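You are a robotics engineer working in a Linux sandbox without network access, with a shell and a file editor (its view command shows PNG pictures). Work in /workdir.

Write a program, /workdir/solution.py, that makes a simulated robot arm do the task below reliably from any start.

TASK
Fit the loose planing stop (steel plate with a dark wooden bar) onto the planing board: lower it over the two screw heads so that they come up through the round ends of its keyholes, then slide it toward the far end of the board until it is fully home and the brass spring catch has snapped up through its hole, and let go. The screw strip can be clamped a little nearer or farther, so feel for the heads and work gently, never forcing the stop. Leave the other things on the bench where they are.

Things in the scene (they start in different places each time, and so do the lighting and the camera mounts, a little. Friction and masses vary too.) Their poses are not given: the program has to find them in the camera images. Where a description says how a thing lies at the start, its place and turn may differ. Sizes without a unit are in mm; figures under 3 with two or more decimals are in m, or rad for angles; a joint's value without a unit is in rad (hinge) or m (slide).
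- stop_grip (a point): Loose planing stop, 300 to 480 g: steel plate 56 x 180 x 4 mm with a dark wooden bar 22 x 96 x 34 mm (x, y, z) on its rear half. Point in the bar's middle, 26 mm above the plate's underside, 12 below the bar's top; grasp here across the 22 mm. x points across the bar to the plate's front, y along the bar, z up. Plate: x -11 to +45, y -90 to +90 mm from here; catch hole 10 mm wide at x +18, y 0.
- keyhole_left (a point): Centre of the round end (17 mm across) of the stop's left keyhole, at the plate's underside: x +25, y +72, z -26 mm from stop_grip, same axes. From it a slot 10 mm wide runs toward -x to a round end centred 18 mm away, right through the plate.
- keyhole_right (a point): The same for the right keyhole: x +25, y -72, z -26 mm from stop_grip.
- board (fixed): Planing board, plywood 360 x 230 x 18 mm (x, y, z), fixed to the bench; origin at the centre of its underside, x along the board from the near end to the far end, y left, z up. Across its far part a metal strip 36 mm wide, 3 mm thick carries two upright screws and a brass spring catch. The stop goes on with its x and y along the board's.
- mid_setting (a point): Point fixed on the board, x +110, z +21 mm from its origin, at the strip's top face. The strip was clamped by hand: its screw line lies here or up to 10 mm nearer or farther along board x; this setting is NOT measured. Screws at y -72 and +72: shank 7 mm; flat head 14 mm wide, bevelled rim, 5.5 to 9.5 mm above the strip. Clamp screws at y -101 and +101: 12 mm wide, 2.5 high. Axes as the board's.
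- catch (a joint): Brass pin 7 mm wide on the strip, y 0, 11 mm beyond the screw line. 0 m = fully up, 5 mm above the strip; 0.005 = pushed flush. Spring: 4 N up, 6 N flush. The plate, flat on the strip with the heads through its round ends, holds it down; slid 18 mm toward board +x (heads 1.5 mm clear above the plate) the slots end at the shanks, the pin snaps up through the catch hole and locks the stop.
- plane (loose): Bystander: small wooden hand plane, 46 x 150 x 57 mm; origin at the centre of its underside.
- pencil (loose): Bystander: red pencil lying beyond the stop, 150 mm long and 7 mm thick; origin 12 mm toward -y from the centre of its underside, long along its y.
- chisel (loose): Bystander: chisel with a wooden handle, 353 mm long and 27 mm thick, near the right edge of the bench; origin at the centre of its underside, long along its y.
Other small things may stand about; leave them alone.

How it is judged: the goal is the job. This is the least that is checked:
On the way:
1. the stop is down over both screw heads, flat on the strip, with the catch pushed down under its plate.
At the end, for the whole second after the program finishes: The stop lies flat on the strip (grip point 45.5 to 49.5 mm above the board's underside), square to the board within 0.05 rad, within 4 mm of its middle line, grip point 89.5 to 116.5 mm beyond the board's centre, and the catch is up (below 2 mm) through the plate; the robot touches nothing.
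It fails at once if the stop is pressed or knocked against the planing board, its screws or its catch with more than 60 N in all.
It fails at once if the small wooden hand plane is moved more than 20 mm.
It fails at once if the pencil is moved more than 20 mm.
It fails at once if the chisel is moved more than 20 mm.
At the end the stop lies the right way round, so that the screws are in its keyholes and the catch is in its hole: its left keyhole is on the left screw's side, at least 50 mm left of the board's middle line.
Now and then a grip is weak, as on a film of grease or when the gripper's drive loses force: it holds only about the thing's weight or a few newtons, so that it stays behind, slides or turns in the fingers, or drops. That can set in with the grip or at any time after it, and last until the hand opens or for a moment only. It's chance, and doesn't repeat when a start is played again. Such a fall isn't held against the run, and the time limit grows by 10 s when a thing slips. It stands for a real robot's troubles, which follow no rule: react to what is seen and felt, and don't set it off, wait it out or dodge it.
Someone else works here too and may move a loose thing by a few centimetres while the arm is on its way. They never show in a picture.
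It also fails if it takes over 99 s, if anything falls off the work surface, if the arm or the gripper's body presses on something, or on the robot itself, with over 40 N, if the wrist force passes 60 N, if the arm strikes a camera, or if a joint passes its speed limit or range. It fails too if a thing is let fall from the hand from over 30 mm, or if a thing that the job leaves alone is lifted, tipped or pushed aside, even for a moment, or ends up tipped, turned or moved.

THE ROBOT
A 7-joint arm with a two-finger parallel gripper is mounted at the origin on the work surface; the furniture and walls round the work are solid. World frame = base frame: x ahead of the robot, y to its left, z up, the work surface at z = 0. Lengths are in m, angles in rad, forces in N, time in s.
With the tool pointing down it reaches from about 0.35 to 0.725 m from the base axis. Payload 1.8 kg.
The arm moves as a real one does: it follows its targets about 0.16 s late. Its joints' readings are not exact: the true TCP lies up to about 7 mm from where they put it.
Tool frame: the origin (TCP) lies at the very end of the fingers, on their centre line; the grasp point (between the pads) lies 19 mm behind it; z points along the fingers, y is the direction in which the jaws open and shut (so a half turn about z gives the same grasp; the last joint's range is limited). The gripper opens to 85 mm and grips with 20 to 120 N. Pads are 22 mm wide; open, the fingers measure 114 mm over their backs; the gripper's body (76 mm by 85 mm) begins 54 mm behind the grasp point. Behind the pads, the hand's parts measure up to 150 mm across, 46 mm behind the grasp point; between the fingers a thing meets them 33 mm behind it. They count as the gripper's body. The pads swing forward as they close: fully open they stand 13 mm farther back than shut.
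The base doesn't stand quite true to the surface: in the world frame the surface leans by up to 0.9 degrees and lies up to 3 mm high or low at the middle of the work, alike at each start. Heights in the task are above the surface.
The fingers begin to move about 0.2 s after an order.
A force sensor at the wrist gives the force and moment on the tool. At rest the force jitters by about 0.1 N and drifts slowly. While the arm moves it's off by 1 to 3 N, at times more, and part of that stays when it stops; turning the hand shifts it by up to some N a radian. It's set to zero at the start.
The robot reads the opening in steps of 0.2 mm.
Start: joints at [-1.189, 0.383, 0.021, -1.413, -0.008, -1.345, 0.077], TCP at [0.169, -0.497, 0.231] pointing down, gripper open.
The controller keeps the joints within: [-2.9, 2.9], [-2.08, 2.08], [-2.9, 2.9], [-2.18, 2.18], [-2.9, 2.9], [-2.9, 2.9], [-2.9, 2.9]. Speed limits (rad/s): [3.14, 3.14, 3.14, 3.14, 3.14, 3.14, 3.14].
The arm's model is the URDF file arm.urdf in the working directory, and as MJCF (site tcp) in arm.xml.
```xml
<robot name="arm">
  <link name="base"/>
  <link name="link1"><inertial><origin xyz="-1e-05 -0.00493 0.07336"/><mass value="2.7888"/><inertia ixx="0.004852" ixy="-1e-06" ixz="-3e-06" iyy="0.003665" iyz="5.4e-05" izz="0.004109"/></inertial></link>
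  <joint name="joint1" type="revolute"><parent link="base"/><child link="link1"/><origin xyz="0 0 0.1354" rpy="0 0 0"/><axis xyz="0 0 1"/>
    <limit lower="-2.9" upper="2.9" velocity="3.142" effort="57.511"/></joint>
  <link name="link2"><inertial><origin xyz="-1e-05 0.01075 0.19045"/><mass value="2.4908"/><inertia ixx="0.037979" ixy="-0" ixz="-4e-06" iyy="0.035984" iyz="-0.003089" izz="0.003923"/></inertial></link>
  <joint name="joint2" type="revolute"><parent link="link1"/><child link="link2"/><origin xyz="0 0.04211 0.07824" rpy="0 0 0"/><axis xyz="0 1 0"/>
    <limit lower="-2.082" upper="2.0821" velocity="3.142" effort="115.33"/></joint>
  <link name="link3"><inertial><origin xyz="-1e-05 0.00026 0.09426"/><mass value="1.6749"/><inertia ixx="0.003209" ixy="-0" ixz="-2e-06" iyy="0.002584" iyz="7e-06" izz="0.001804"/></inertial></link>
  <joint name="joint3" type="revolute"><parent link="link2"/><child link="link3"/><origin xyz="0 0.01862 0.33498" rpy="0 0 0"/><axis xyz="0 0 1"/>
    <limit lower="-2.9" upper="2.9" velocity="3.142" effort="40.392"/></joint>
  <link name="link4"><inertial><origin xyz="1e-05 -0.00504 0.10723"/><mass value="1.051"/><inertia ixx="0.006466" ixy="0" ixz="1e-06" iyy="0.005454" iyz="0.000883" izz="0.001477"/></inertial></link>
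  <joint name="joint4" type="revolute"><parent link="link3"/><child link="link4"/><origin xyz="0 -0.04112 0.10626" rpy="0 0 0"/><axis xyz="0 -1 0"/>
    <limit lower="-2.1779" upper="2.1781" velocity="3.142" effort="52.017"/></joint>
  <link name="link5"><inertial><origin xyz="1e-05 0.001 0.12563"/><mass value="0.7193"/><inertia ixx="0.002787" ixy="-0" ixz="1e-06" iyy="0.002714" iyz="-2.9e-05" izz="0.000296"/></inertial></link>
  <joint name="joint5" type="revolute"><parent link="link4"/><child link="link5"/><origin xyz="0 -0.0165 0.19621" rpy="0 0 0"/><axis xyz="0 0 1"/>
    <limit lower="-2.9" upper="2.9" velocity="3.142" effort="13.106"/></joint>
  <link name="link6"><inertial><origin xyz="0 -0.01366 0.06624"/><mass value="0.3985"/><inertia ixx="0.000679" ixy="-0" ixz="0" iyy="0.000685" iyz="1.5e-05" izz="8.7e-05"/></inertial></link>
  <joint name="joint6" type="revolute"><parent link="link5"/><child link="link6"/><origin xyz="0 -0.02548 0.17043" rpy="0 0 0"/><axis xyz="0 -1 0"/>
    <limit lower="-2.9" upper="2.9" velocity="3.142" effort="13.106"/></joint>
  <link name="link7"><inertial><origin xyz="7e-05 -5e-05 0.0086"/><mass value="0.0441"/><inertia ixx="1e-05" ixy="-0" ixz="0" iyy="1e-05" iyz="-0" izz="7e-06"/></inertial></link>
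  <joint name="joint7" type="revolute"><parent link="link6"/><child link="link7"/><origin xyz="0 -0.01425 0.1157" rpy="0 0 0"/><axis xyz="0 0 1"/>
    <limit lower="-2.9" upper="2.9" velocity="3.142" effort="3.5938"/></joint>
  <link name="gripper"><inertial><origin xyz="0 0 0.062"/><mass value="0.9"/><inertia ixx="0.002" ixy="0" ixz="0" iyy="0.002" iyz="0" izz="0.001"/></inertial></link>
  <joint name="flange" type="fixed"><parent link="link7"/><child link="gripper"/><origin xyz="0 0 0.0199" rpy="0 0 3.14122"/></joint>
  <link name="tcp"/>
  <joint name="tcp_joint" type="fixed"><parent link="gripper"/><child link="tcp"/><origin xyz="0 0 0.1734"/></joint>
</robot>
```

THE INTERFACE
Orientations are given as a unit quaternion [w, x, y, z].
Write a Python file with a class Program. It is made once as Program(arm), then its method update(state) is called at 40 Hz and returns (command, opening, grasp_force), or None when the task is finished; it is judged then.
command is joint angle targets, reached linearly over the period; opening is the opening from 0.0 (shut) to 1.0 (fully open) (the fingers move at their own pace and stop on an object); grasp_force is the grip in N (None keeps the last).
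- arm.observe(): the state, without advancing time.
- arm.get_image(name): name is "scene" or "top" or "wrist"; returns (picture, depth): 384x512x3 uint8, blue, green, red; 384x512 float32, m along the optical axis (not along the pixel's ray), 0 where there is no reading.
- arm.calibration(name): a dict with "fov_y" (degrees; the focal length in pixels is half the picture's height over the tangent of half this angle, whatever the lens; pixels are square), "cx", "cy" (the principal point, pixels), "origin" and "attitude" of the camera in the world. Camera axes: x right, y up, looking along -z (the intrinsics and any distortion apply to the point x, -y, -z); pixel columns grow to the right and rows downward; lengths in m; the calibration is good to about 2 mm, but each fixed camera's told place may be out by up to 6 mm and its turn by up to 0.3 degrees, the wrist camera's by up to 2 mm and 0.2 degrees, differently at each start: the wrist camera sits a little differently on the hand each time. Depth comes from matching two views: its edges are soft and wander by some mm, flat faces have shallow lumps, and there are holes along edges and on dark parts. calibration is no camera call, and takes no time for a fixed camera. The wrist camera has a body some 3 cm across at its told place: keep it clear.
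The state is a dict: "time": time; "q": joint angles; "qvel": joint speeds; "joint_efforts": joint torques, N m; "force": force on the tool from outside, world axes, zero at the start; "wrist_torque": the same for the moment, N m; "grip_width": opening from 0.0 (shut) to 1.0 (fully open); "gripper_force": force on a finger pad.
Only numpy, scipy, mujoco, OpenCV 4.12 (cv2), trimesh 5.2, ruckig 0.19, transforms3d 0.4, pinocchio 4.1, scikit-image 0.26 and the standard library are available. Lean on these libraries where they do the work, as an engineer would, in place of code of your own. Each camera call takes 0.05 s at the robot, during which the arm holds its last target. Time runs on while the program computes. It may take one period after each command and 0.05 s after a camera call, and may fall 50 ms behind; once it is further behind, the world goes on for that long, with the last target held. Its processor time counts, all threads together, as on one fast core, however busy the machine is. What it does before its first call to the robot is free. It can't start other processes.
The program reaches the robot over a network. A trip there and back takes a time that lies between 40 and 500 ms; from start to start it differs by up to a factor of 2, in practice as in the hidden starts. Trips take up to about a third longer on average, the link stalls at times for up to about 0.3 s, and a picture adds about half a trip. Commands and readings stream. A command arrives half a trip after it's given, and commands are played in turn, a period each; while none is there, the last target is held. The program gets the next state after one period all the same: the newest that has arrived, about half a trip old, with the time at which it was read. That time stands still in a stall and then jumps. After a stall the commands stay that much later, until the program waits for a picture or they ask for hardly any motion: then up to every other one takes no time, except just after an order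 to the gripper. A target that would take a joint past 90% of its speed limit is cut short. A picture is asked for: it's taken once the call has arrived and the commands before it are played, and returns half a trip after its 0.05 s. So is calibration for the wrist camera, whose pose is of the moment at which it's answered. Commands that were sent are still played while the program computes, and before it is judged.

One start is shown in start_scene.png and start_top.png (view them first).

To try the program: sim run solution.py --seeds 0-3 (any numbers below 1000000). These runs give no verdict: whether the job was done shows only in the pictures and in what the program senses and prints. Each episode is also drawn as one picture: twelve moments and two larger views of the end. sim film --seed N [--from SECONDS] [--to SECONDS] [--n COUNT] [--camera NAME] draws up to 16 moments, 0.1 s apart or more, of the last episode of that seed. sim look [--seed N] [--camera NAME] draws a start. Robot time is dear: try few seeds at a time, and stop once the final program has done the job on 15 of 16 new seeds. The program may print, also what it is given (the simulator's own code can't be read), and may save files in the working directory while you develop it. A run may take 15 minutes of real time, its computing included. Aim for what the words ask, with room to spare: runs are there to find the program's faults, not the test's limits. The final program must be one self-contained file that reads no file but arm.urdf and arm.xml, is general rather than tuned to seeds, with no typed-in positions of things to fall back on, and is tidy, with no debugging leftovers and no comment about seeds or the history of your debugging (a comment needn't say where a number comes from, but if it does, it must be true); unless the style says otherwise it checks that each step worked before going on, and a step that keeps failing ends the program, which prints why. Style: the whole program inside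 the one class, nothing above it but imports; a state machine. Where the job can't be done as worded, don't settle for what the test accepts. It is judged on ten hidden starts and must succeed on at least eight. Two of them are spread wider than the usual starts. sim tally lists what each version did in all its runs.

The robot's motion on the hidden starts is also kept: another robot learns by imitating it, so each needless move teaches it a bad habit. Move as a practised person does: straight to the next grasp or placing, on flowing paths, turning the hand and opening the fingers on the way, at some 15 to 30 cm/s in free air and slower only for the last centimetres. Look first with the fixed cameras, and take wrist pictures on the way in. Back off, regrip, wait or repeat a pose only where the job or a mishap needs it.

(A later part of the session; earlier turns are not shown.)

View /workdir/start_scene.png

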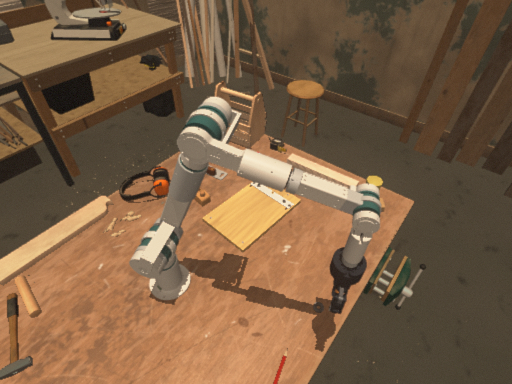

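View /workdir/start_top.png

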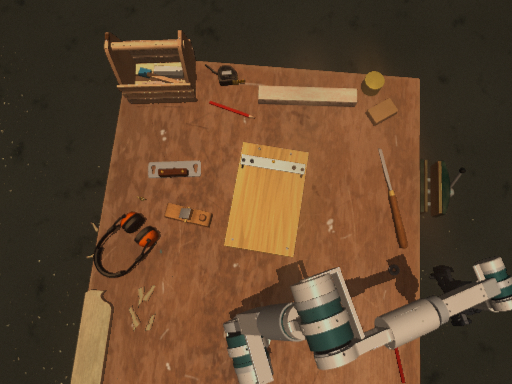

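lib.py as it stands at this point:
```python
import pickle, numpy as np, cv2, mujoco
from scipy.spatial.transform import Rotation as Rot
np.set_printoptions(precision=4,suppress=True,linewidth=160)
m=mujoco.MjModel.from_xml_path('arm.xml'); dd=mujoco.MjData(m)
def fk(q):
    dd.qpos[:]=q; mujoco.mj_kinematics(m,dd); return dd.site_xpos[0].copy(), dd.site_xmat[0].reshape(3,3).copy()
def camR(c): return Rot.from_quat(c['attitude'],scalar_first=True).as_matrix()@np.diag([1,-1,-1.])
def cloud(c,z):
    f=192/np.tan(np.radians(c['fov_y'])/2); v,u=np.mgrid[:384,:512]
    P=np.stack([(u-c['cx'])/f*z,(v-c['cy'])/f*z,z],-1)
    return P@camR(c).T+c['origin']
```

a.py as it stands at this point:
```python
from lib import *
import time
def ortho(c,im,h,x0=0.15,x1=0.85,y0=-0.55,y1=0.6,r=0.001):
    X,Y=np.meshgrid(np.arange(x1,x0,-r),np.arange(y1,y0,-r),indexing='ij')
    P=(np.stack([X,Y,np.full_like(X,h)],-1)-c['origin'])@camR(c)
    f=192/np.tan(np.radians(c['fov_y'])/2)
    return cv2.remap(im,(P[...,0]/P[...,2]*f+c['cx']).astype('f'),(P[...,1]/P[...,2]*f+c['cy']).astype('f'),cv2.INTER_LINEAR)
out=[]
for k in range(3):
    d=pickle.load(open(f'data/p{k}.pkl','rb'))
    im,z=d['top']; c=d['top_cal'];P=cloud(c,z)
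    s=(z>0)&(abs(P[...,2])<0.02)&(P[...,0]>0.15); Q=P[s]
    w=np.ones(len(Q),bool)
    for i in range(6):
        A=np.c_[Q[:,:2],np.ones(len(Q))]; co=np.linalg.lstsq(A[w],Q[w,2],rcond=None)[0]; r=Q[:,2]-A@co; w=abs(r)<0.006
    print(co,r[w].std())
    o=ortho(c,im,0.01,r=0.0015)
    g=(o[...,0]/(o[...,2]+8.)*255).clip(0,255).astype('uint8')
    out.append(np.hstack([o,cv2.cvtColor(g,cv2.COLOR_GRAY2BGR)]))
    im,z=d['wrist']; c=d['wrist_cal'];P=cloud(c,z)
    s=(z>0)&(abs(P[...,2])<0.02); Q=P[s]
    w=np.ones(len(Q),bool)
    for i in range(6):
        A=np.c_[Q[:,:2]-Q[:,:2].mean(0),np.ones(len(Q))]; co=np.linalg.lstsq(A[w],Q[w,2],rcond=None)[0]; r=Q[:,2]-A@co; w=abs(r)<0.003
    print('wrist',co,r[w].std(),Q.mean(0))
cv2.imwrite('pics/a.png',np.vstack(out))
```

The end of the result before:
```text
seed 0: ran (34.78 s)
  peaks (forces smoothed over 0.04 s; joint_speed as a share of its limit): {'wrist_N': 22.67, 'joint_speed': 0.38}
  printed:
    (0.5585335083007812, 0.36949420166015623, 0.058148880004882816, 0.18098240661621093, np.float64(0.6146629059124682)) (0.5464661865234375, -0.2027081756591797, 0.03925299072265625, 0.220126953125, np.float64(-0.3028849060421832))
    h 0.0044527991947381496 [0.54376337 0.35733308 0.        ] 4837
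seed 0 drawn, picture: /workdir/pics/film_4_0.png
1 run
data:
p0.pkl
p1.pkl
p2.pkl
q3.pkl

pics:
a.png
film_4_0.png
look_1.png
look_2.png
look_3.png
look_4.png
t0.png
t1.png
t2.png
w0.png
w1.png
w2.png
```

```bash
cd /workdir; cat > a.py <<'E'
from lib import *
pics,log=pickle.load(open('data/q3.pkl','rb'))
N=['strip','stop120','stop70','grasped','over70','over52','back52','touch','onboard']
ims=[pics[n]['im'] for n in N]
cv2.imwrite('pics/a.png',np.vstack([np.hstack(ims[i:i+3]) for i in (0,3,6)]))
g=[(o[...,0]/(o[...,2]+8.)*255).clip(0,255).astype('uint8') for o in ims]
cv2.imwrite('pics/b.png',np.vstack([np.hstack(g[i:i+3]) for i in (0,3,6)]))
hs=[]
for n in N:
    d=pics[n];P=cloud(d['c'],d['z']);h=np.clip((P[...,2])/0.08,0,1); hv=cv2.applyColorMap((h*255).astype(np.uint8),cv2.COLORMAP_TURBO); hv[d['z']==0]=0; hs.append(hv)
    p,R=fk(d['q']); print(n,R.T@(d['c']['origin']-p),Rot.from_matrix(R.T@camR(d['c'])).as_rotvec(),(p-fk(d['qc'])[0])*1e3,d['q']-d['qc'])
cv2.imwrite('pics/c.png',np.vstack([np.hstack(hs[i:i+3]) for i in (0,3,6)]))
for i,(t,s,q,p) in enumerate(log):
    if t and i%6==0: print(t,round(s['time'],2),p*1e3,(fk(s['q'])[0]-p)*1e3,s['force'].round(1),s['wrist_torque'].round(2),round(s['grip_width']*85,1),round(s['gripper_force'],1))
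E
python a.py
```

View /workdir/pics/a.png

View /workdir/pics/b.png

View /workdir/pics/c.png

```text
strip [ 0.0681 -0.0087 -0.1435] [-0.2115 -0.2117  1.5615] [-0.4508 -1.1533  0.0037] [-0.002  -0.     -0.0001 -0.0001 -0.0002  0.0001  0.0005]
stop120 [ 0.0675 -0.0088 -0.1435] [-0.2115 -0.2114  1.5604] [ 0.1397 -0.3186  0.0287] [-0.0005 -0.0002 -0.     -0.0002 -0.      0.0001  0.0001]
stop70 [ 0.0675 -0.0087 -0.1434] [-0.2116 -0.2114  1.5604] [0.0609 0.0136 0.1159] [-0.     -0.0001  0.      0.0001 -0.0001 -0.     -0.    ]
grasped [ 0.0675 -0.0088 -0.1435] [-0.2115 -0.2114  1.5604] [0.4388 0.0484 0.3218] [ 0.     -0.0003 -0.      0.0004 -0.0009  0.0004 -0.0088]
over70 [ 0.0677 -0.0088 -0.1435] [-0.2115 -0.2114  1.5601] [-0.0691  0.3512  0.0198] [ 0.0006 -0.0001 -0.     -0.0002  0.     -0.0004  0.0013]
over52 [ 0.0675 -0.0087 -0.1435] [-0.2116 -0.2114  1.5604] [ 0.0754 -0.0305  0.1165] [ 0.     -0.0001 -0.      0.0001 -0.     -0.     -0.    ]
back52 [ 0.0675 -0.0088 -0.1435] [-0.2115 -0.2115  1.5604] [ 0.0052  0.0114 -0.0251] [ 0.      0.0001  0.      0.0001 -0.     -0.0001  0.    ]
touch [ 0.0675 -0.0088 -0.1435] [-0.2115 -0.2114  1.5604] [ 1.3331 -1.2227  2.6901] [ 0.0014 -0.0032 -0.0011  0.0026 -0.0039 -0.0011 -0.0004]
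onboard [ 0.0674 -0.0089 -0.1437] [-0.2111 -0.2114  1.5599] [-0.1861 -0.0734 -0.1911] [-0.0004  0.0002  0.     -0.0003  0.0002  0.0001 -0.0001]
close 9.42 [543.7634 357.3331  15.4528] [ 0.0852  0.6595 14.7248] [-1.3 -0.2  0.4] [ 0.01  0.03 -0.01] 59.6 0.0
close 9.58 [543.7634 357.3331  15.4528] [-0.1008  0.1539  4.2443] [-1.1  0.  -0.2] [0.01 0.03 0.  ] 59.6 0.0
close 9.72 [543.7634 357.3331  15.4528] [0.0006 0.0374 1.0009] [-1.5 -0.1 -0.5] [-0.01  0.04  0.  ] 59.6 0.0
close 9.88 [543.7634 357.3331  15.4528] [0.0953 0.0496 0.3103] [-1.3 -0.2  0. ] [-0.01  0.05 -0.  ] 59.0 0.0
close 10.03 [543.7634 357.3331  15.4528] [0.0781 0.0232 0.1483] [-1.3 -0.  -0.3] [0.01 0.04 0.01] 39.0 0.0
close 10.17 [543.7634 357.3331  15.4528] [1.0539 0.5737 0.3758] [-1.   0.8 -1.7] [ 0.03 -0.03  0.01] 21.2 43.6
close 10.32 [543.7634 357.3331  15.4528] [0.9645 0.5183 0.3409] [-1.1  0.4  2.4] [0.02 0.07 0.01] 21.2 44.1
close 10.48 [543.7634 357.3331  15.4528] [0.9388 0.5144 0.3343] [-0.1  0.9  1.7] [ 0.14 -0.09  0.02] 21.2 44.1
close 10.62 [543.7634 357.3331  15.4528] [0.6544 0.2468 0.333 ] [-0.3  0.7  1.8] [ 0.14 -0.06  0.  ] 21.2 44.1
lift 11.33 [543.7634 357.3331  15.8731] [ 0.4221  0.049  -0.1143] [-0.3  1.1  3.2] [ 0.23 -0.13 -0.01] 21.2 44.3
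lift 11.47 [543.7634 357.3331  23.6642] [ 0.433   0.0436 -7.8943] [-0.1  1.2  3.3] [ 0.26 -0.15  0.01] 21.2 44.3
lift 11.62 [543.7634 357.3331  41.5048] [  0.2821  -0.0721 -25.7437] [-0.3  0.9  3.6] [ 0.25 -0.18 -0.01] 21.2 44.3
lift 11.78 [543.7634 357.3331  61.1456] [ -1.5745  -1.2891 -45.1224] [0.2 0.6 1.5] [ 0.33 -0.34  0.  ] 21.2 44.0
lift 11.93 [543.7634 357.3331  72.6967] [ -7.8606  -3.065  -49.1731] [-2.1 -1.4 -5.4] [-0.06  0.25  0.01] 21.2 43.2
carry 12.07 [543.763  357.3225  74.4528] [ -0.5744  -0.7157 -27.3023] [-0.1  0.7 -4.2] [ 0.   -0.04  0.01] 21.2 43.2
carry 12.22 [543.6396 354.1001  74.4528] [ -1.1487   2.376  -10.0092] [-1.3  0.  -3. ] [-0.02  0.06  0.01] 21.2 43.2
carry 12.38 [543.0624 339.0256  74.4528] [-0.0738 17.9484 -2.2743] [-1.5  0.3 -4.1] [-0.01  0.08  0.02] 21.2 43.2
carry 12.53 [541.8427 307.1729  74.4528] [ 1.1738 49.534  -0.5789] [-1.5  0.9 -4.7] [0.02 0.09 0.  ] 21.2 43.2
carry 12.68 [539.9546 257.8646  74.4528] [ 4.73   94.9581  1.5381] [-0.5  1.9 -3.9] [ 0.21 -0.05  0.01] 21.2 43.2
carry 12.82 [537.4987 193.7275  74.4528] [  4.9606 135.813    0.6444] [-1.5  0.9 -4.5] [0.07 0.08 0.01] 21.2 43.2
carry 12.97 [534.666  119.749   74.4528] [  7.5618 171.2916   1.0621] [ 0.3  0.1 -3. ] [0.08 0.08 0.01] 21.2 43.2
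carry 13.13 [531.7016  42.3328  74.4528] [  9.5631 190.2656   1.4533] [-0.4  0.5 -3.1] [0.07 0.06 0.02] 21.2 43.2
carry 13.28 [528.8689 -31.6457  74.4528] [ 10.925  194.9891   1.8293] [-0.4  0.9 -6.2] [ 0.02  0.04 -0.  ] 21.2 43.2
carry 13.42 [526.413  -95.7828  74.4528] [ 10.0168 191.1274   2.0256] [ 1.4  1.2 -3.7] [-0.03  0.07  0.01] 21.2 43.2
carry 13.57 [ 524.5249 -145.0911   74.4528] [  9.193  159.6517   2.1624] [ 0.9 -0.4 -5.3] [-0.06  0.01  0.  ] 21.2 43.2
carry 13.72 [ 523.3052 -176.9438   74.4528] [  6.402  118.0811   2.8113] [-0.6 -0.7 -4.9] [-0.09 -0.05  0.01] 21.2 43.2
carry 13.88 [ 522.728  -192.0183   74.4528] [ 1.5028 72.1138  3.2755] [ 0.  -3.2 -4.9] [-0.07 -0.01 -0.01] 21.2 43.3
carry 14.03 [ 522.6046 -195.2407   74.4528] [-1.4866 33.6364  3.7496] [ 0.1 -3.2 -3.8] [-0.16  0.   -0.  ] 21.2 43.2
carry 14.18 [ 522.6042 -195.2513   74.4528] [-3.3121  7.4043  3.6645] [ 1.4 -1.4 -3.6] [-0.11  0.01 -0.01] 21.2 43.2
carry 14.33 [ 522.6042 -195.2513   74.4528] [-1.9636  0.0974  2.182 ] [ 2.1 -1.7 -3.9] [-0.1  -0.02 -0.01] 21.2 43.3
carry 14.47 [ 522.6042 -195.2513   74.4406] [-0.4847  0.7953  0.8193] [ 2.3 -1.2 -4.1] [-0.   -0.02  0.  ] 21.2 43.3
carry 15.2 [ 522.6042 -195.2513   71.7126] [-0.0919  0.1088  2.7317] [ 1.9 -1.4 -4.1] [-0.02 -0.03  0.01] 21.2 43.3
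carry 15.35 [ 522.6042 -195.2513   64.053 ] [-0.0715  0.0306 10.3486] [ 2.  -1.5 -4.1] [-0.04 -0.02  0.01] 21.2 43.3
carry 15.51 [ 522.6042 -195.2513   57.6142] [ 1.3668 -0.3105 16.2063] [ 1.9 -1.4 -4.1] [-0.03 -0.    0.02] 21.2 43.3
carry 15.65 [ 522.6042 -195.2513   56.4528] [ 2.6542 -1.0203 13.7476] [ 3.1 -2.3 -4.1] [-0.04 -0.04  0.01] 21.2 43.3
carry 15.8 [ 522.6042 -195.2513   56.4528] [ 0.8996 -0.079   5.6159] [ 2.2 -0.7 -4.4] [ 0.   -0.01  0.  ] 21.2 43.3
carry 15.95 [ 522.6042 -195.2513   56.4528] [ 0.2875 -0.1538  1.368 ] [ 2.2 -0.8 -4.4] [-0.02 -0.02 -0.01] 21.2 43.3
carry 16.68 [ 522.2211 -195.1316   56.4528] [ 0.4108 -0.1449  0.0857] [ 2.1 -1.1 -4. ] [-0.02 -0.02  0.  ] 21.2 43.3
carry 16.82 [ 516.0372 -193.1991   56.4528] [ 6.5952 -2.0649  0.0887] [ 2.1 -1.1 -4. ] [-0.02 -0.02 -0.01] 21.2 43.3
carry 16.98 [ 505.3092 -189.8466   56.4528] [17.1555 -5.4317 -0.2474] [ 2.  -1.3 -3.9] [-0.05 -0.04 -0.  ] 21.2 43.3
carry 17.12 [ 499.1252 -187.9141   56.4528] [19.8658 -6.1854 -3.123 ] [ 2.3 -1.  -3.7] [-0.03 -0.05  0.  ] 21.2 43.3
carry 17.27 [ 498.7422 -187.7944   56.4528] [12.2767 -4.0375 -1.9208] [ 2.7 -1.5 -4. ] [-0.06 -0.05 -0.01] 21.2 43.3
carry 17.43 [ 498.7422 -187.7944   56.4528] [ 3.5362 -1.1073 -0.7215] [ 1.4 -1.  -4.8] [-0.02  0.02 -0.  ] 21.2 43.3
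carry 17.57 [ 498.7422 -187.7944   56.4528] [ 0.6249 -0.3041 -0.1141] [ 1.7 -1.1 -4.6] [-0.05  0.   -0.  ] 21.2 43.3
carry 18.29 [ 499.6659 -188.0831   56.1947] [-0.9318  0.2875  0.2501] [ 2.1 -1.1 -4.3] [-0.02 -0.02 -0.01] 21.2 43.3
carry 18.43 [ 504.7874 -189.6836   54.7639] [-6.0354  1.8943  1.6911] [ 1.9 -1.2 -4.3] [-0.02 -0.02 -0.  ] 21.2 43.3
carry 18.58 [ 510.8799 -191.5874   53.0617] [-11.9704   3.7543   3.2764] [ 2.  -1.2 -4.1] [-0.02 -0.02  0.  ] 21.2 43.3
carry 18.73 [ 513.0497 -192.2655   52.4555] [-13.0414   4.1103   3.7983] [ 1.2 -0.7 -3.7] [0.02 0.08 0.  ] 21.2 43.3
carry 18.88 [ 513.0594 -192.2685   52.4528] [-6.4196  1.8806  2.6893] [ 2.6 -0.8 -3.9] [-0.03 -0.05  0.  ] 21.2 43.3
carry 19.04 [ 513.0594 -192.2685   52.4528] [-1.7196  0.5713  0.8061] [ 2.  -1.5 -4.2] [-0.05 -0.05  0.01] 21.2 43.3
carry 19.19 [ 513.0594 -192.2685   52.4528] [-0.483   0.1016  0.1828] [ 1.8 -1.  -4.1] [-0.02 -0.02  0.01] 21.2 43.3
carry 19.33 [ 513.0594 -192.2685   52.4528] [-0.1526  0.0475  0.0516] [ 1.8 -1.  -4.5] [-0.02 -0.02  0.  ] 21.2 43.3
touch 19.48 [ 513.0594 -192.2685   51.9528] [-0.0742  0.0267  0.4935] [ 1.9 -1.  -4.5] [-0.02 -0.01  0.  ] 21.2 43.3
touch 19.63 [ 513.0594 -192.2685   51.3528] [-0.0277  0.0221  1.0896] [ 2.2 -0.9 -4.1] [-0.03 -0.01 -0.  ] 21.2 43.3
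touch 19.78 [ 513.0594 -192.2685   50.7528] [0.0644 0.0254 1.606 ] [ 2.3 -0.9 -4. ] [-0.01 -0.01 -0.01] 21.2 43.3
touch 19.93 [ 513.0594 -192.2685   50.1528] [ 0.3458 -0.0857  2.0323] [ 1.8 -0.9 -4.3] [-0.02  0.02 -0.  ] 21.2 43.3
touch 20.09 [ 513.0594 -192.2685   49.5528] [ 1.258  -0.3679  2.3996] [ 2.2 -1.1 -4.2] [-0.02 -0.02  0.01] 21.2 43.3
touch 20.23 [ 513.0594 -192.2685   48.9528] [ 1.8444 -0.5874  2.7118] [ 2.2 -1.3 -4.1] [-0.03 -0.05  0.01] 21.2 43.3
touch 20.38 [ 513.0594 -192.2685   48.3528] [ 0.8361 -0.2043  2.0855] [ 2.2 -1.3 -4.1] [-0.02 -0.01 -0.02] 21.2 43.3
touch 20.52 [ 513.0594 -192.2685   47.7528] [ 0.4005 -0.1445  1.863 ] [ 2.2 -1.4 -4. ] [-0.04 -0.02  0.  ] 21.2 43.3
touch 20.68 [ 513.0594 -192.2685   47.1528] [ 0.1767 -0.0732  1.6995] [ 2.5 -1.3 -4.2] [-0.04 -0.04  0.01] 21.2 43.3
touch 20.83 [ 513.0594 -192.2685   46.5528] [ 0.0664 -0.042   1.6201] [ 2.1 -1.2 -3.6] [-0.03 -0.03 -0.  ] 21.2 43.3
touch 20.99 [ 513.0594 -192.2685   45.9528] [ 0.0356 -0.0237  1.5743] [ 2.  -1.1 -3.8] [-0.04 -0.   -0.  ] 21.2 43.3
touch 21.13 [ 513.0594 -192.2685   45.3528] [ 0.1755 -0.3528  1.9129] [ 2.  -0.7 -2.8] [-0.1  -0.01 -0.01] 21.2 43.5
touch 21.28 [ 513.0594 -192.2685   44.7528] [ 0.3211 -0.5842  2.2038] [ 1.8 -0.3 -1. ] [-0.17 -0.01  0.  ] 21.2 43.7
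touch 21.43 [ 513.0594 -192.2685   44.1528] [ 0.3548 -0.6032  2.4842] [ 1.2 -0.5  1.1] [-0.23  0.11 -0.06] 21.2 44.1
touch 21.59 [ 513.0594 -192.2685   43.6528] [ 0.7015 -0.9062  2.8574] [ 0.8 -0.3  4.6] [-0.22  0.07  0.  ] 21.2 44.5
touch 21.74 [ 513.0594 -192.2685   43.6528] [ 0.9375 -1.0195  2.7823] [ 0.2 -0.1  7.4] [-0.18  0.09  0.  ] 21.2 44.8
touch 21.89 [ 513.0594 -192.2685   43.6528] [ 1.2207 -1.1653  2.698 ] [-0.1  0.1  8.8] [-0.17  0.1   0.01] 21.2 45.0
touch 22.03 [ 513.0594 -192.2685   43.6528] [ 1.3268 -1.2087  2.6911] [-0.   0.2  9.6] [-0.14  0.1   0.02] 21.2 45.1
touch 22.18 [ 513.0594 -192.2685   43.6528] [ 1.318  -1.2345  2.6889] [-0.3  0.2  9.7] [-0.16  0.11  0.  ] 21.2 45.1
touch 22.33 [ 513.0594 -192.2685   43.6528] [ 1.3238 -1.2263  2.6726] [-0.2  0.3  9.6] [-0.16  0.12  0.  ] 21.2 45.1
touch 22.48 [ 513.0594 -192.2685   43.6528] [ 1.3164 -1.2327  2.6811] [-0.2  0.1  9.7] [-0.15  0.12  0.  ] 21.2 45.1
up 23.21 [ 513.0594 -192.2685   43.6644] [ 1.3117 -1.2338  2.6624] [-0.2  0.2  9.5] [-0.15  0.12  0.01] 21.2 45.1
up 23.35 [ 513.0594 -192.2685   43.9189] [ 1.3177 -1.2139  2.4112] [-0.1  0.3  9.6] [-0.17  0.12 -0.  ] 21.2 45.1
up 23.5 [ 513.0594 -192.2685   44.688 ] [ 1.3247 -1.2245  1.6423] [-0.1  0.2  9.6] [-0.16  0.14  0.01] 21.2 45.1
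up 23.66 [ 513.0594 -192.2685   46.0045] [ 1.3205 -1.2202  0.3168] [-0.7  0.4 10.1] [-0.14  0.18  0.01] 21.2 45.2
up 23.8 [ 513.0594 -192.2685   47.7215] [ 1.4792 -1.2941 -1.4067] [0.  0.  9.8] [-0.17  0.08  0.01] 21.2 45.2
up 23.95 [ 513.0594 -192.2685   49.5841] [ 1.4609 -1.3028 -3.2731] [ 0.8 -0.2  9.6] [-0.2  -0.07 -0.  ] 21.2 45.1
up 24.11 [ 513.0594 -192.2685   51.3011] [ 1.4539 -1.3054 -4.975 ] [ 1.4 -0.4  9.1] [-0.25 -0.18 -0.01] 21.2 45.1
up 24.25 [ 513.0594 -192.2685   52.6176] [ 1.474  -1.2913 -6.2169] [ 2.6 -1.1  4.4] [-0.35 -0.24  0.01] 21.2 44.4
up 24.4 [ 513.0594 -192.2685   53.3867] [-0.9648 -0.606  -6.5065] [ 1.7 -1.4 -0.7] [-0.4  -0.05  0.02] 21.2 43.7
up 24.56 [ 513.0594 -192.2685   53.6412] [-2.5437  1.4149 -5.4978] [ 2.1 -0.9 -3.4] [-0.06 -0.06  0.01] 21.2 43.3
away 24.7 [ 512.7007 -192.1564   53.6528] [-2.779   2.3348 -3.6444] [ 1.6 -1.  -4.5] [-0.01 -0.03  0.  ] 21.2 43.3
away 24.86 [ 505.5264 -189.9145   53.6528] [ 6.0778 -1.5942 -1.2295] [ 2.5 -1.  -4.2] [-0.02 -0.02  0.  ] 21.2 43.3
away 25.0 [ 486.7914 -184.0598   53.6528] [25.1278 -8.092  -0.4714] [ 1.9 -1.4 -4.3] [-0.03 -0.03 -0.  ] 21.2 43.3
away 25.15 [ 460.8687 -175.959    53.6528] [ 52.7786 -16.7881   1.4802] [ 2.6 -1.8 -3.6] [-0.06 -0.07  0.  ] 21.2 43.3
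away 25.3 [ 436.4802 -168.3376   53.6528] [ 63.8137 -19.1726   0.794 ] [ 2.3 -1.7 -4. ] [ 0.   -0.05  0.01] 21.2 43.3
away 25.44 [ 421.478  -163.6494   53.6528] [ 59.0783 -17.8725   1.0763] [ 2.2 -1.2 -4.8] [-0.05 -0.05  0.  ] 21.2 43.3
away 25.59 [ 417.6258 -162.4455   53.6528] [ 36.454  -10.9077   1.3443] [ 2.2 -1.8 -4.8] [-0.01  0.07  0.01] 21.2 43.3
away 25.75 [ 417.6114 -162.441    53.6528] [15.008  -4.3247  1.5362] [ 0.7 -0.7 -2.8] [-0.01  0.05 -0.01] 21.2 43.3
away 25.9 [ 417.6114 -162.441    53.6528] [ 4.3763 -1.1699  1.1513] [ 1.7 -0.9 -4.4] [-0.    0.04  0.01] 21.2 43.3
away 26.05 [ 417.6114 -162.441    53.6528] [ 1.2139 -0.287   0.5097] [ 1.9 -1.2 -3.8] [-0.01 -0.01  0.02] 21.2 43.3
away 26.21 [ 417.6114 -162.441    53.6528] [ 0.4015 -0.0737  0.1492] [ 2.  -1.4 -4.2] [-0.04 -0.01  0.01] 21.2 43.3
away 26.35 [ 417.6114 -162.441    53.2599] [0.2515 0.1694 0.4289] [ 2.2 -1.3 -4.2] [-0.03 -0.01 -0.01] 21.2 43.3
away 26.5 [ 417.6114 -162.441    50.6756] [ 0.0438 -0.0569  2.995 ] [ 1.9 -1.3 -3.9] [-0.03 -0.   -0.01] 21.2 43.3
away 26.65 [ 417.6114 -162.441    46.2814] [-0.057  -0.0698  7.3191] [ 2.1 -1.3 -4.1] [-0.03 -0.01  0.02] 21.2 43.3
away 26.81 [ 417.6114 -162.441    42.2899] [ 0.1369 -0.1951 10.7142] [ 1.8 -1.6 -4.2] [-0.06 -0.02 -0.  ] 21.2 43.3
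away 26.92 [ 417.6114 -162.441    40.5468] [ 0.7759 -0.1188 11.1615] [ 2.2 -0.9 -4. ] [-0.03 -0.04 -0.  ] 21.2 43.3
flat 26.92 [ 417.6114 -162.441    40.1528] [ 0.7759 -0.1188 11.5556] [ 2.2 -0.9 -4. ] [-0.03 -0.04 -0.  ] 21.2 43.3
flat 27.26 [ 417.6114 -162.441    39.5528] [ 0.0798 -0.0525  3.5716] [ 2.4 -0.9 -4.4] [-0.03 -0.02 -0.  ] 21.2 43.3
flat 27.4 [ 417.6114 -162.441    38.9528] [ 0.0934 -0.1114  2.9507] [ 2.3 -1.2 -4. ] [-0.01 -0.02  0.  ] 21.2 43.3
flat 27.55 [ 417.6114 -162.441    38.3528] [ 0.0072 -0.0435  2.4157] [ 2.1 -0.9 -4.1] [-0.01 -0.02  0.01] 21.2 43.3
flat 27.7 [ 417.6114 -162.441    37.7528] [ 0.0205 -0.0398  2.3739] [ 2.  -1.1 -4.1] [-0.02 -0.02  0.01] 21.2 43.3
flat 27.85 [ 417.6114 -162.441    37.1528] [ 0.0068 -0.0288  2.3497] [ 1.7 -1.1 -4. ] [-0.02  0.    0.  ] 21.2 43.3
flat 28.0 [ 417.6114 -162.441    36.5528] [ 0.0139 -0.0042  2.3546] [ 2.  -1.1 -3.9] [-0.02 -0.03 -0.01] 21.2 43.3
flat 28.16 [ 417.6114 -162.441    35.9528] [ 0.0004 -0.0212  2.312 ] [ 2.1 -1.1 -4.1] [-0.01 -0.03 -0.  ] 21.2 43.3
flat 28.3 [ 417.6114 -162.441    35.3528] [ 0.0007 -0.0089  2.3463] [ 1.9 -0.9 -4. ] [-0.02 -0.01  0.01] 21.2 43.3
flat 28.42 [ 417.6114 -162.441    34.7528] [ 0.0143 -0.0073  2.4838] [ 1.8 -1.  -3.7] [-0.02 -0.01  0.  ] 21.2 43.3
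flat 28.42 [ 417.6114 -162.441    34.1528] [ 0.0143 -0.0073  3.0838] [ 1.8 -1.  -3.7] [-0.02 -0.01  0.  ] 21.2 43.3
flat 28.75 [ 417.6114 -162.441    33.5528] [-0.0062  0.0116  2.3356] [ 1.9 -1.1 -4.1] [-0.01 -0.03  0.01] 21.2 43.3
flat 28.91 [ 417.6114 -162.441    32.9528] [-0.0005 -0.0104  2.4226] [ 2.  -0.8 -3.6] [-0.03 -0.02  0.01] 21.2 43.3
flat 29.05 [ 417.6114 -162.441    32.3528] [ 0.2017 -0.2359  2.7476] [ 2.  -0.6 -2.3] [-0.1   0.02 -0.  ] 21.2 43.5
flat 29.21 [ 417.6114 -162.441    31.7528] [ 0.484  -0.3233  2.9884] [ 2.2 -1.1 -0.8] [-0.23  0.07  0.  ] 21.2 43.6
flat 29.36 [ 417.6114 -162.441    31.1528] [ 0.5498 -0.3167  3.4452] [ 1.4 -0.5  4.5] [-0.16  0.3  -0.07] 21.2 44.5
flat 29.51 [ 417.6114 -162.441    30.7528] [ 0.5659 -0.307   3.8024] [0.2 0.3 9.1] [-0.06  0.55 -0.13] 21.2 45.3
flat 29.65 [ 417.6114 -162.441    30.7528] [ 0.5684 -0.3142  3.7815] [-0.4  0.5 12.4] [ 0.02  0.73 -0.15] 21.2 45.7
flat 29.8 [ 417.6114 -162.441    30.7528] [ 0.5553 -0.3213  3.7493] [-1.5  0.9 16.3] [ 0.12  0.91 -0.19] 21.2 46.3
flat 29.95 [ 417.6114 -162.441    30.7528] [ 0.5653 -0.3209  3.73  ] [-2.2  1.5 19.6] [ 0.23  1.08 -0.18] 21.2 46.7
flat 30.11 [ 417.6114 -162.441    30.7528] [ 0.5749 -0.3182  3.731 ] [-2.6  1.7 21.4] [ 0.31  1.16 -0.16] 21.2 47.0
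flat 30.15 [ 417.6114 -162.441    30.7528] [ 0.5609 -0.3222  3.7176] [-2.8  1.7 21.7] [ 0.3   1.16 -0.17] 21.2 47.0
flat 30.4 [ 417.6114 -162.441    30.7528] [ 0.5623 -0.3179  3.7202] [-2.7  2.  22. ] [ 0.31  1.19 -0.17] 21.2 47.0
open 30.56 [ 417.6114 -162.441    30.7528] [ 0.5693 -0.3266  3.7179] [-2.9  1.9 21.9] [ 0.32  1.19 -0.18] 21.2 47.0
open 30.7 [ 417.6114 -162.441    30.7528] [ 0.5726 -0.3226  3.7182] [-2.7  2.  21.9] [ 0.3   1.19 -0.15] 21.2 47.0
open 30.85 [ 417.6114 -162.441    30.7528] [ 0.5677 -0.3231  3.7197] [-2.5  2.1 21.9] [ 0.32  1.2  -0.18] 21.2 47.0
open 30.99 [ 417.6114 -162.441    30.7528] [ 1.8629 -0.1216  0.7129] [ 1.8 -1.4  1.1] [-0.09 -0.06  0.02] 35.6 0.0
open 31.15 [ 417.6114 -162.441    30.7528] [ 0.3282 -0.3948 -0.0972] [ 2.2 -0.8  0.2] [-0.01 -0.08 -0.  ] 51.1 0.0
open 31.3 [ 417.6114 -162.441    30.9081] [-0.0959 -0.4571 -0.3207] [ 2.3 -0.6 -0.1] [-0.02 -0.09  0.02] 51.1 0.0
open 31.45 [ 417.6114 -162.441    37.9989] [-0.1175 -0.6818 -7.3753] [ 2.4 -1.2  0.2] [-0.04 -0.11 -0.01] 51.1 0.0
open 31.59 [ 417.6114 -162.441    57.6347] [ -0.298   -0.6409 -27.0427] [ 2.2 -1.  -0.1] [-0.05 -0.07  0.  ] 51.1 0.0
open 31.76 [ 417.6114 -162.441    81.4883] [ -2.4873   0.1284 -50.0989] [ 2.1 -0.3 -0.3] [-0.04 -0.11  0.01] 51.1 0.0
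open 31.91 [ 417.6114 -162.441    97.339 ] [ -3.3973   0.2176 -52.7547] [ 2.  -1.2 -1. ] [-0.03 -0.11  0.02] 51.1 0.0
open 32.05 [ 417.6114 -162.441   100.7528] [ -1.8686  -0.2439 -35.5784] [ 2.3 -0.2  0.6] [-0.04 -0.08  0.01] 51.1 0.0
open 32.2 [ 417.6114 -162.441   100.7528] [ -1.4523  -0.1975 -15.4426] [ 2.2 -1.2  0. ] [-0.02 -0.08 -0.  ] 51.1 0.0
open 32.36 [ 417.6114 -162.441   100.7528] [-0.8706 -0.244  -3.9574] [ 2.2 -1.1  0. ] [-0.01 -0.07  0.  ] 51.1 0.0
```

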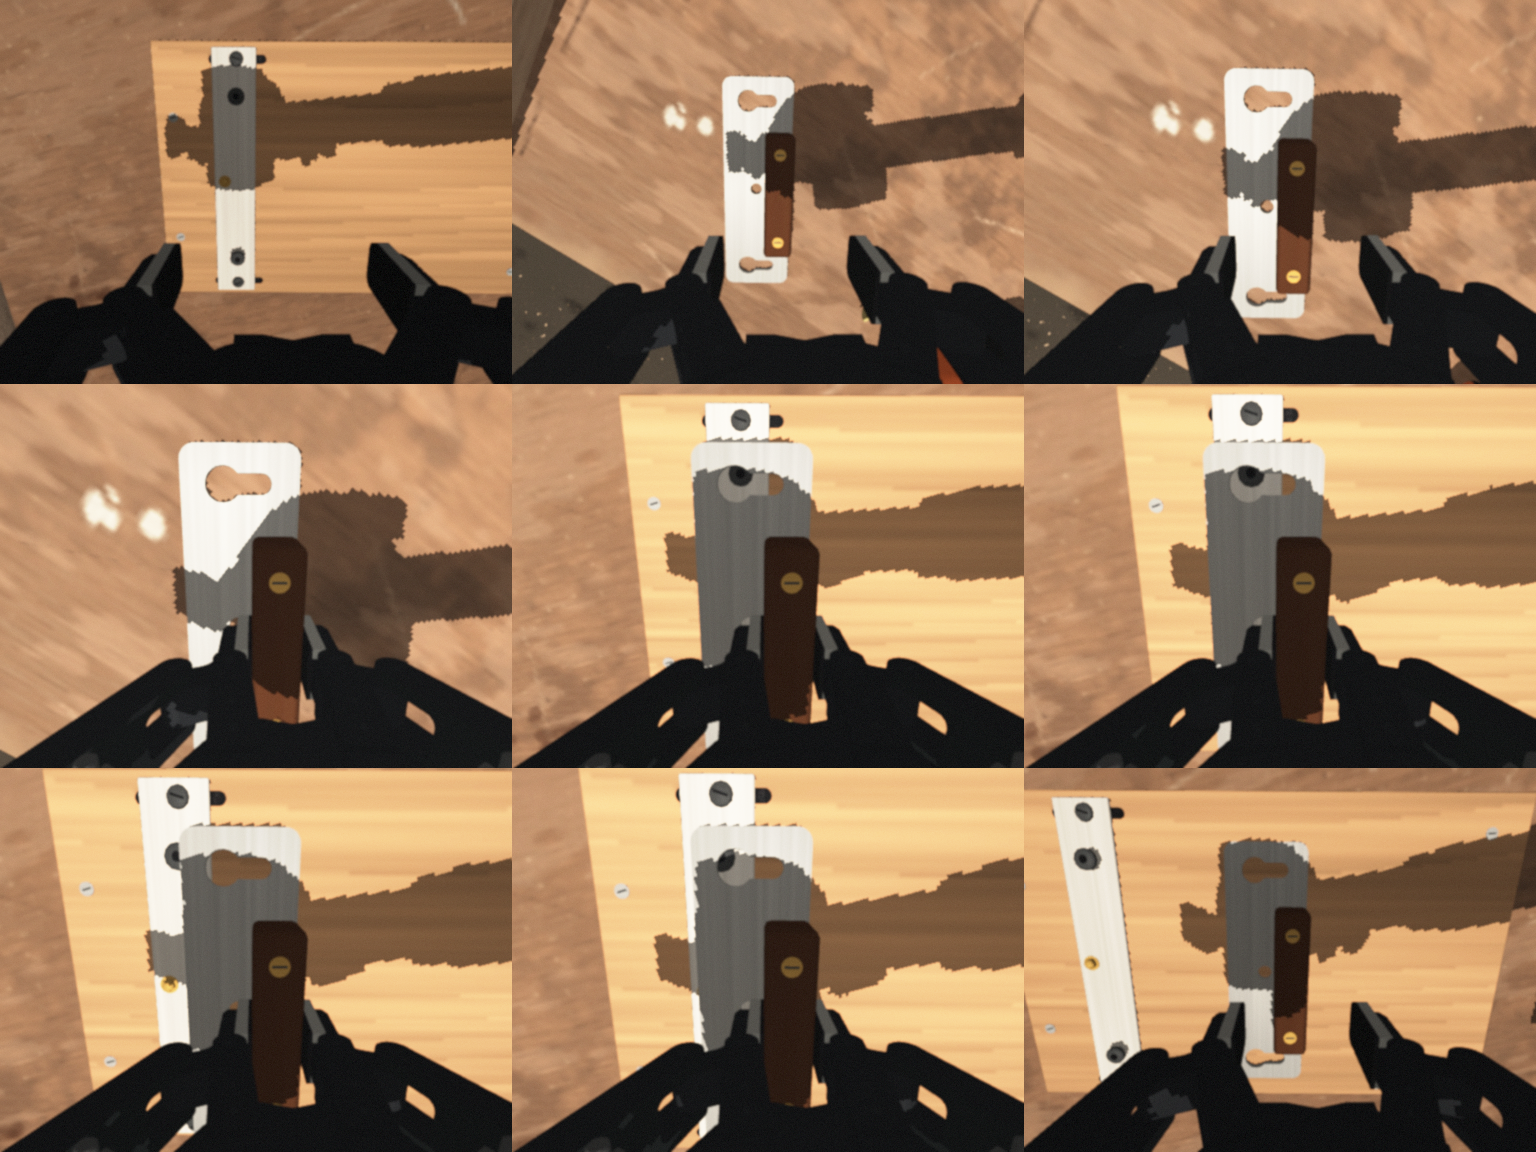

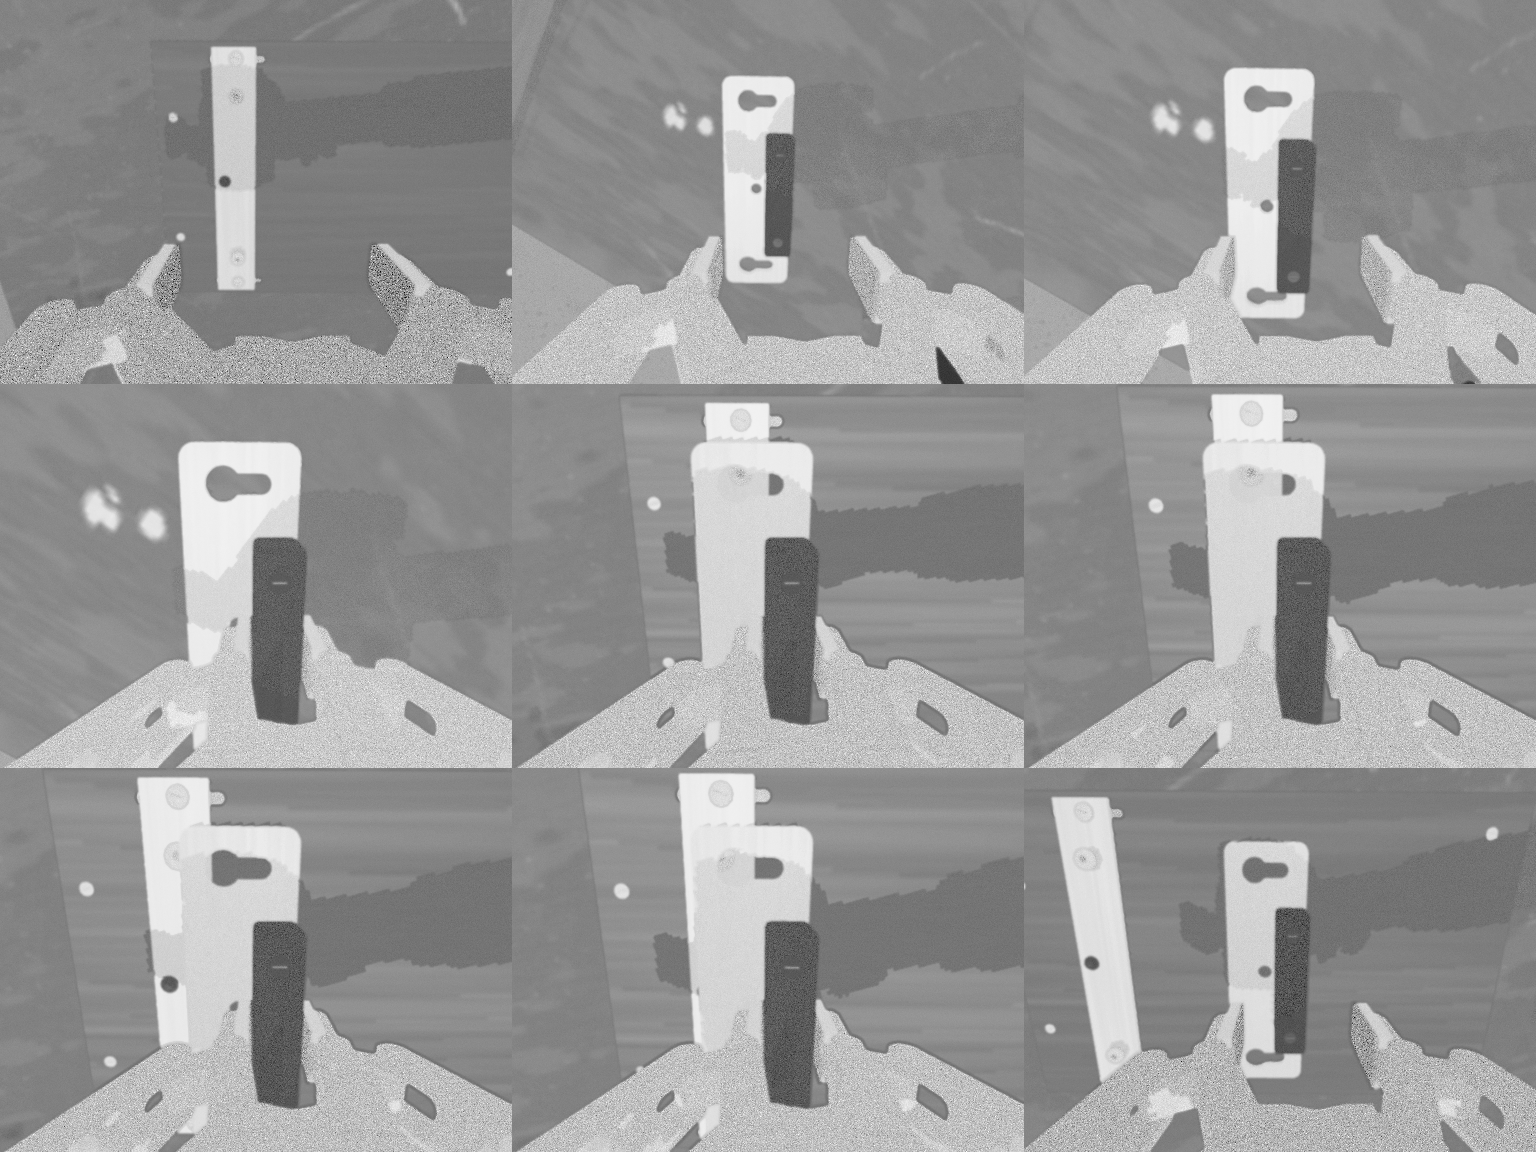

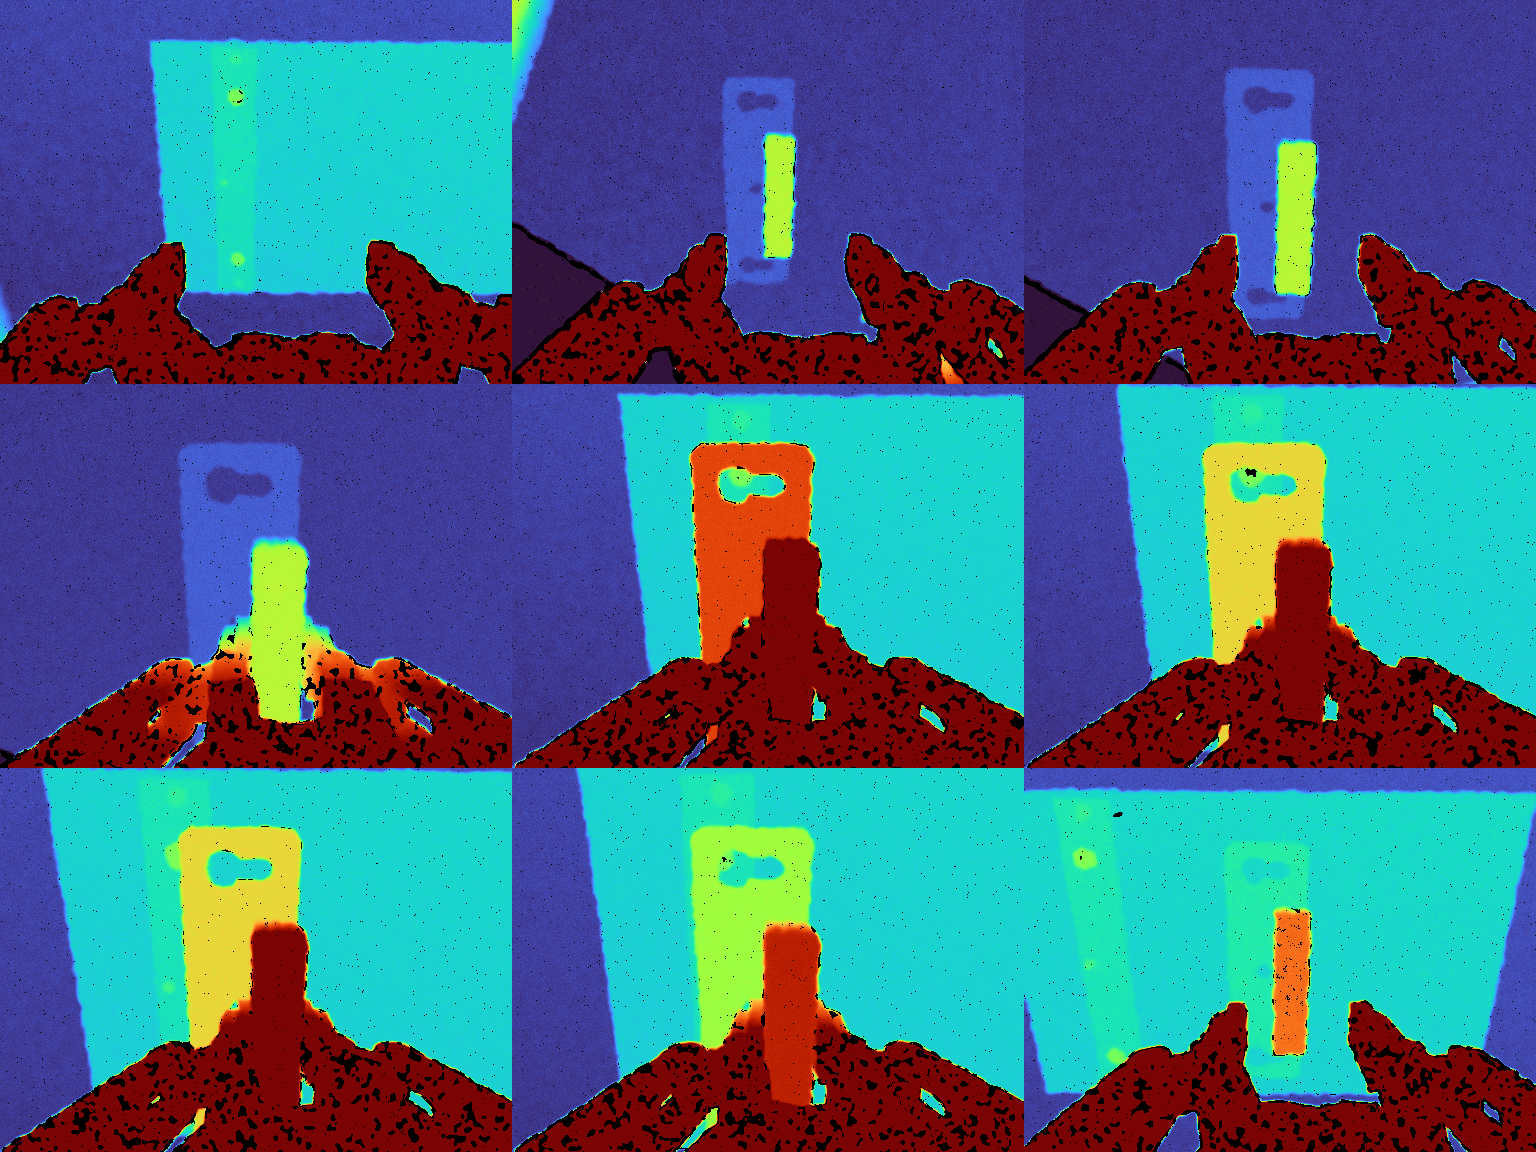

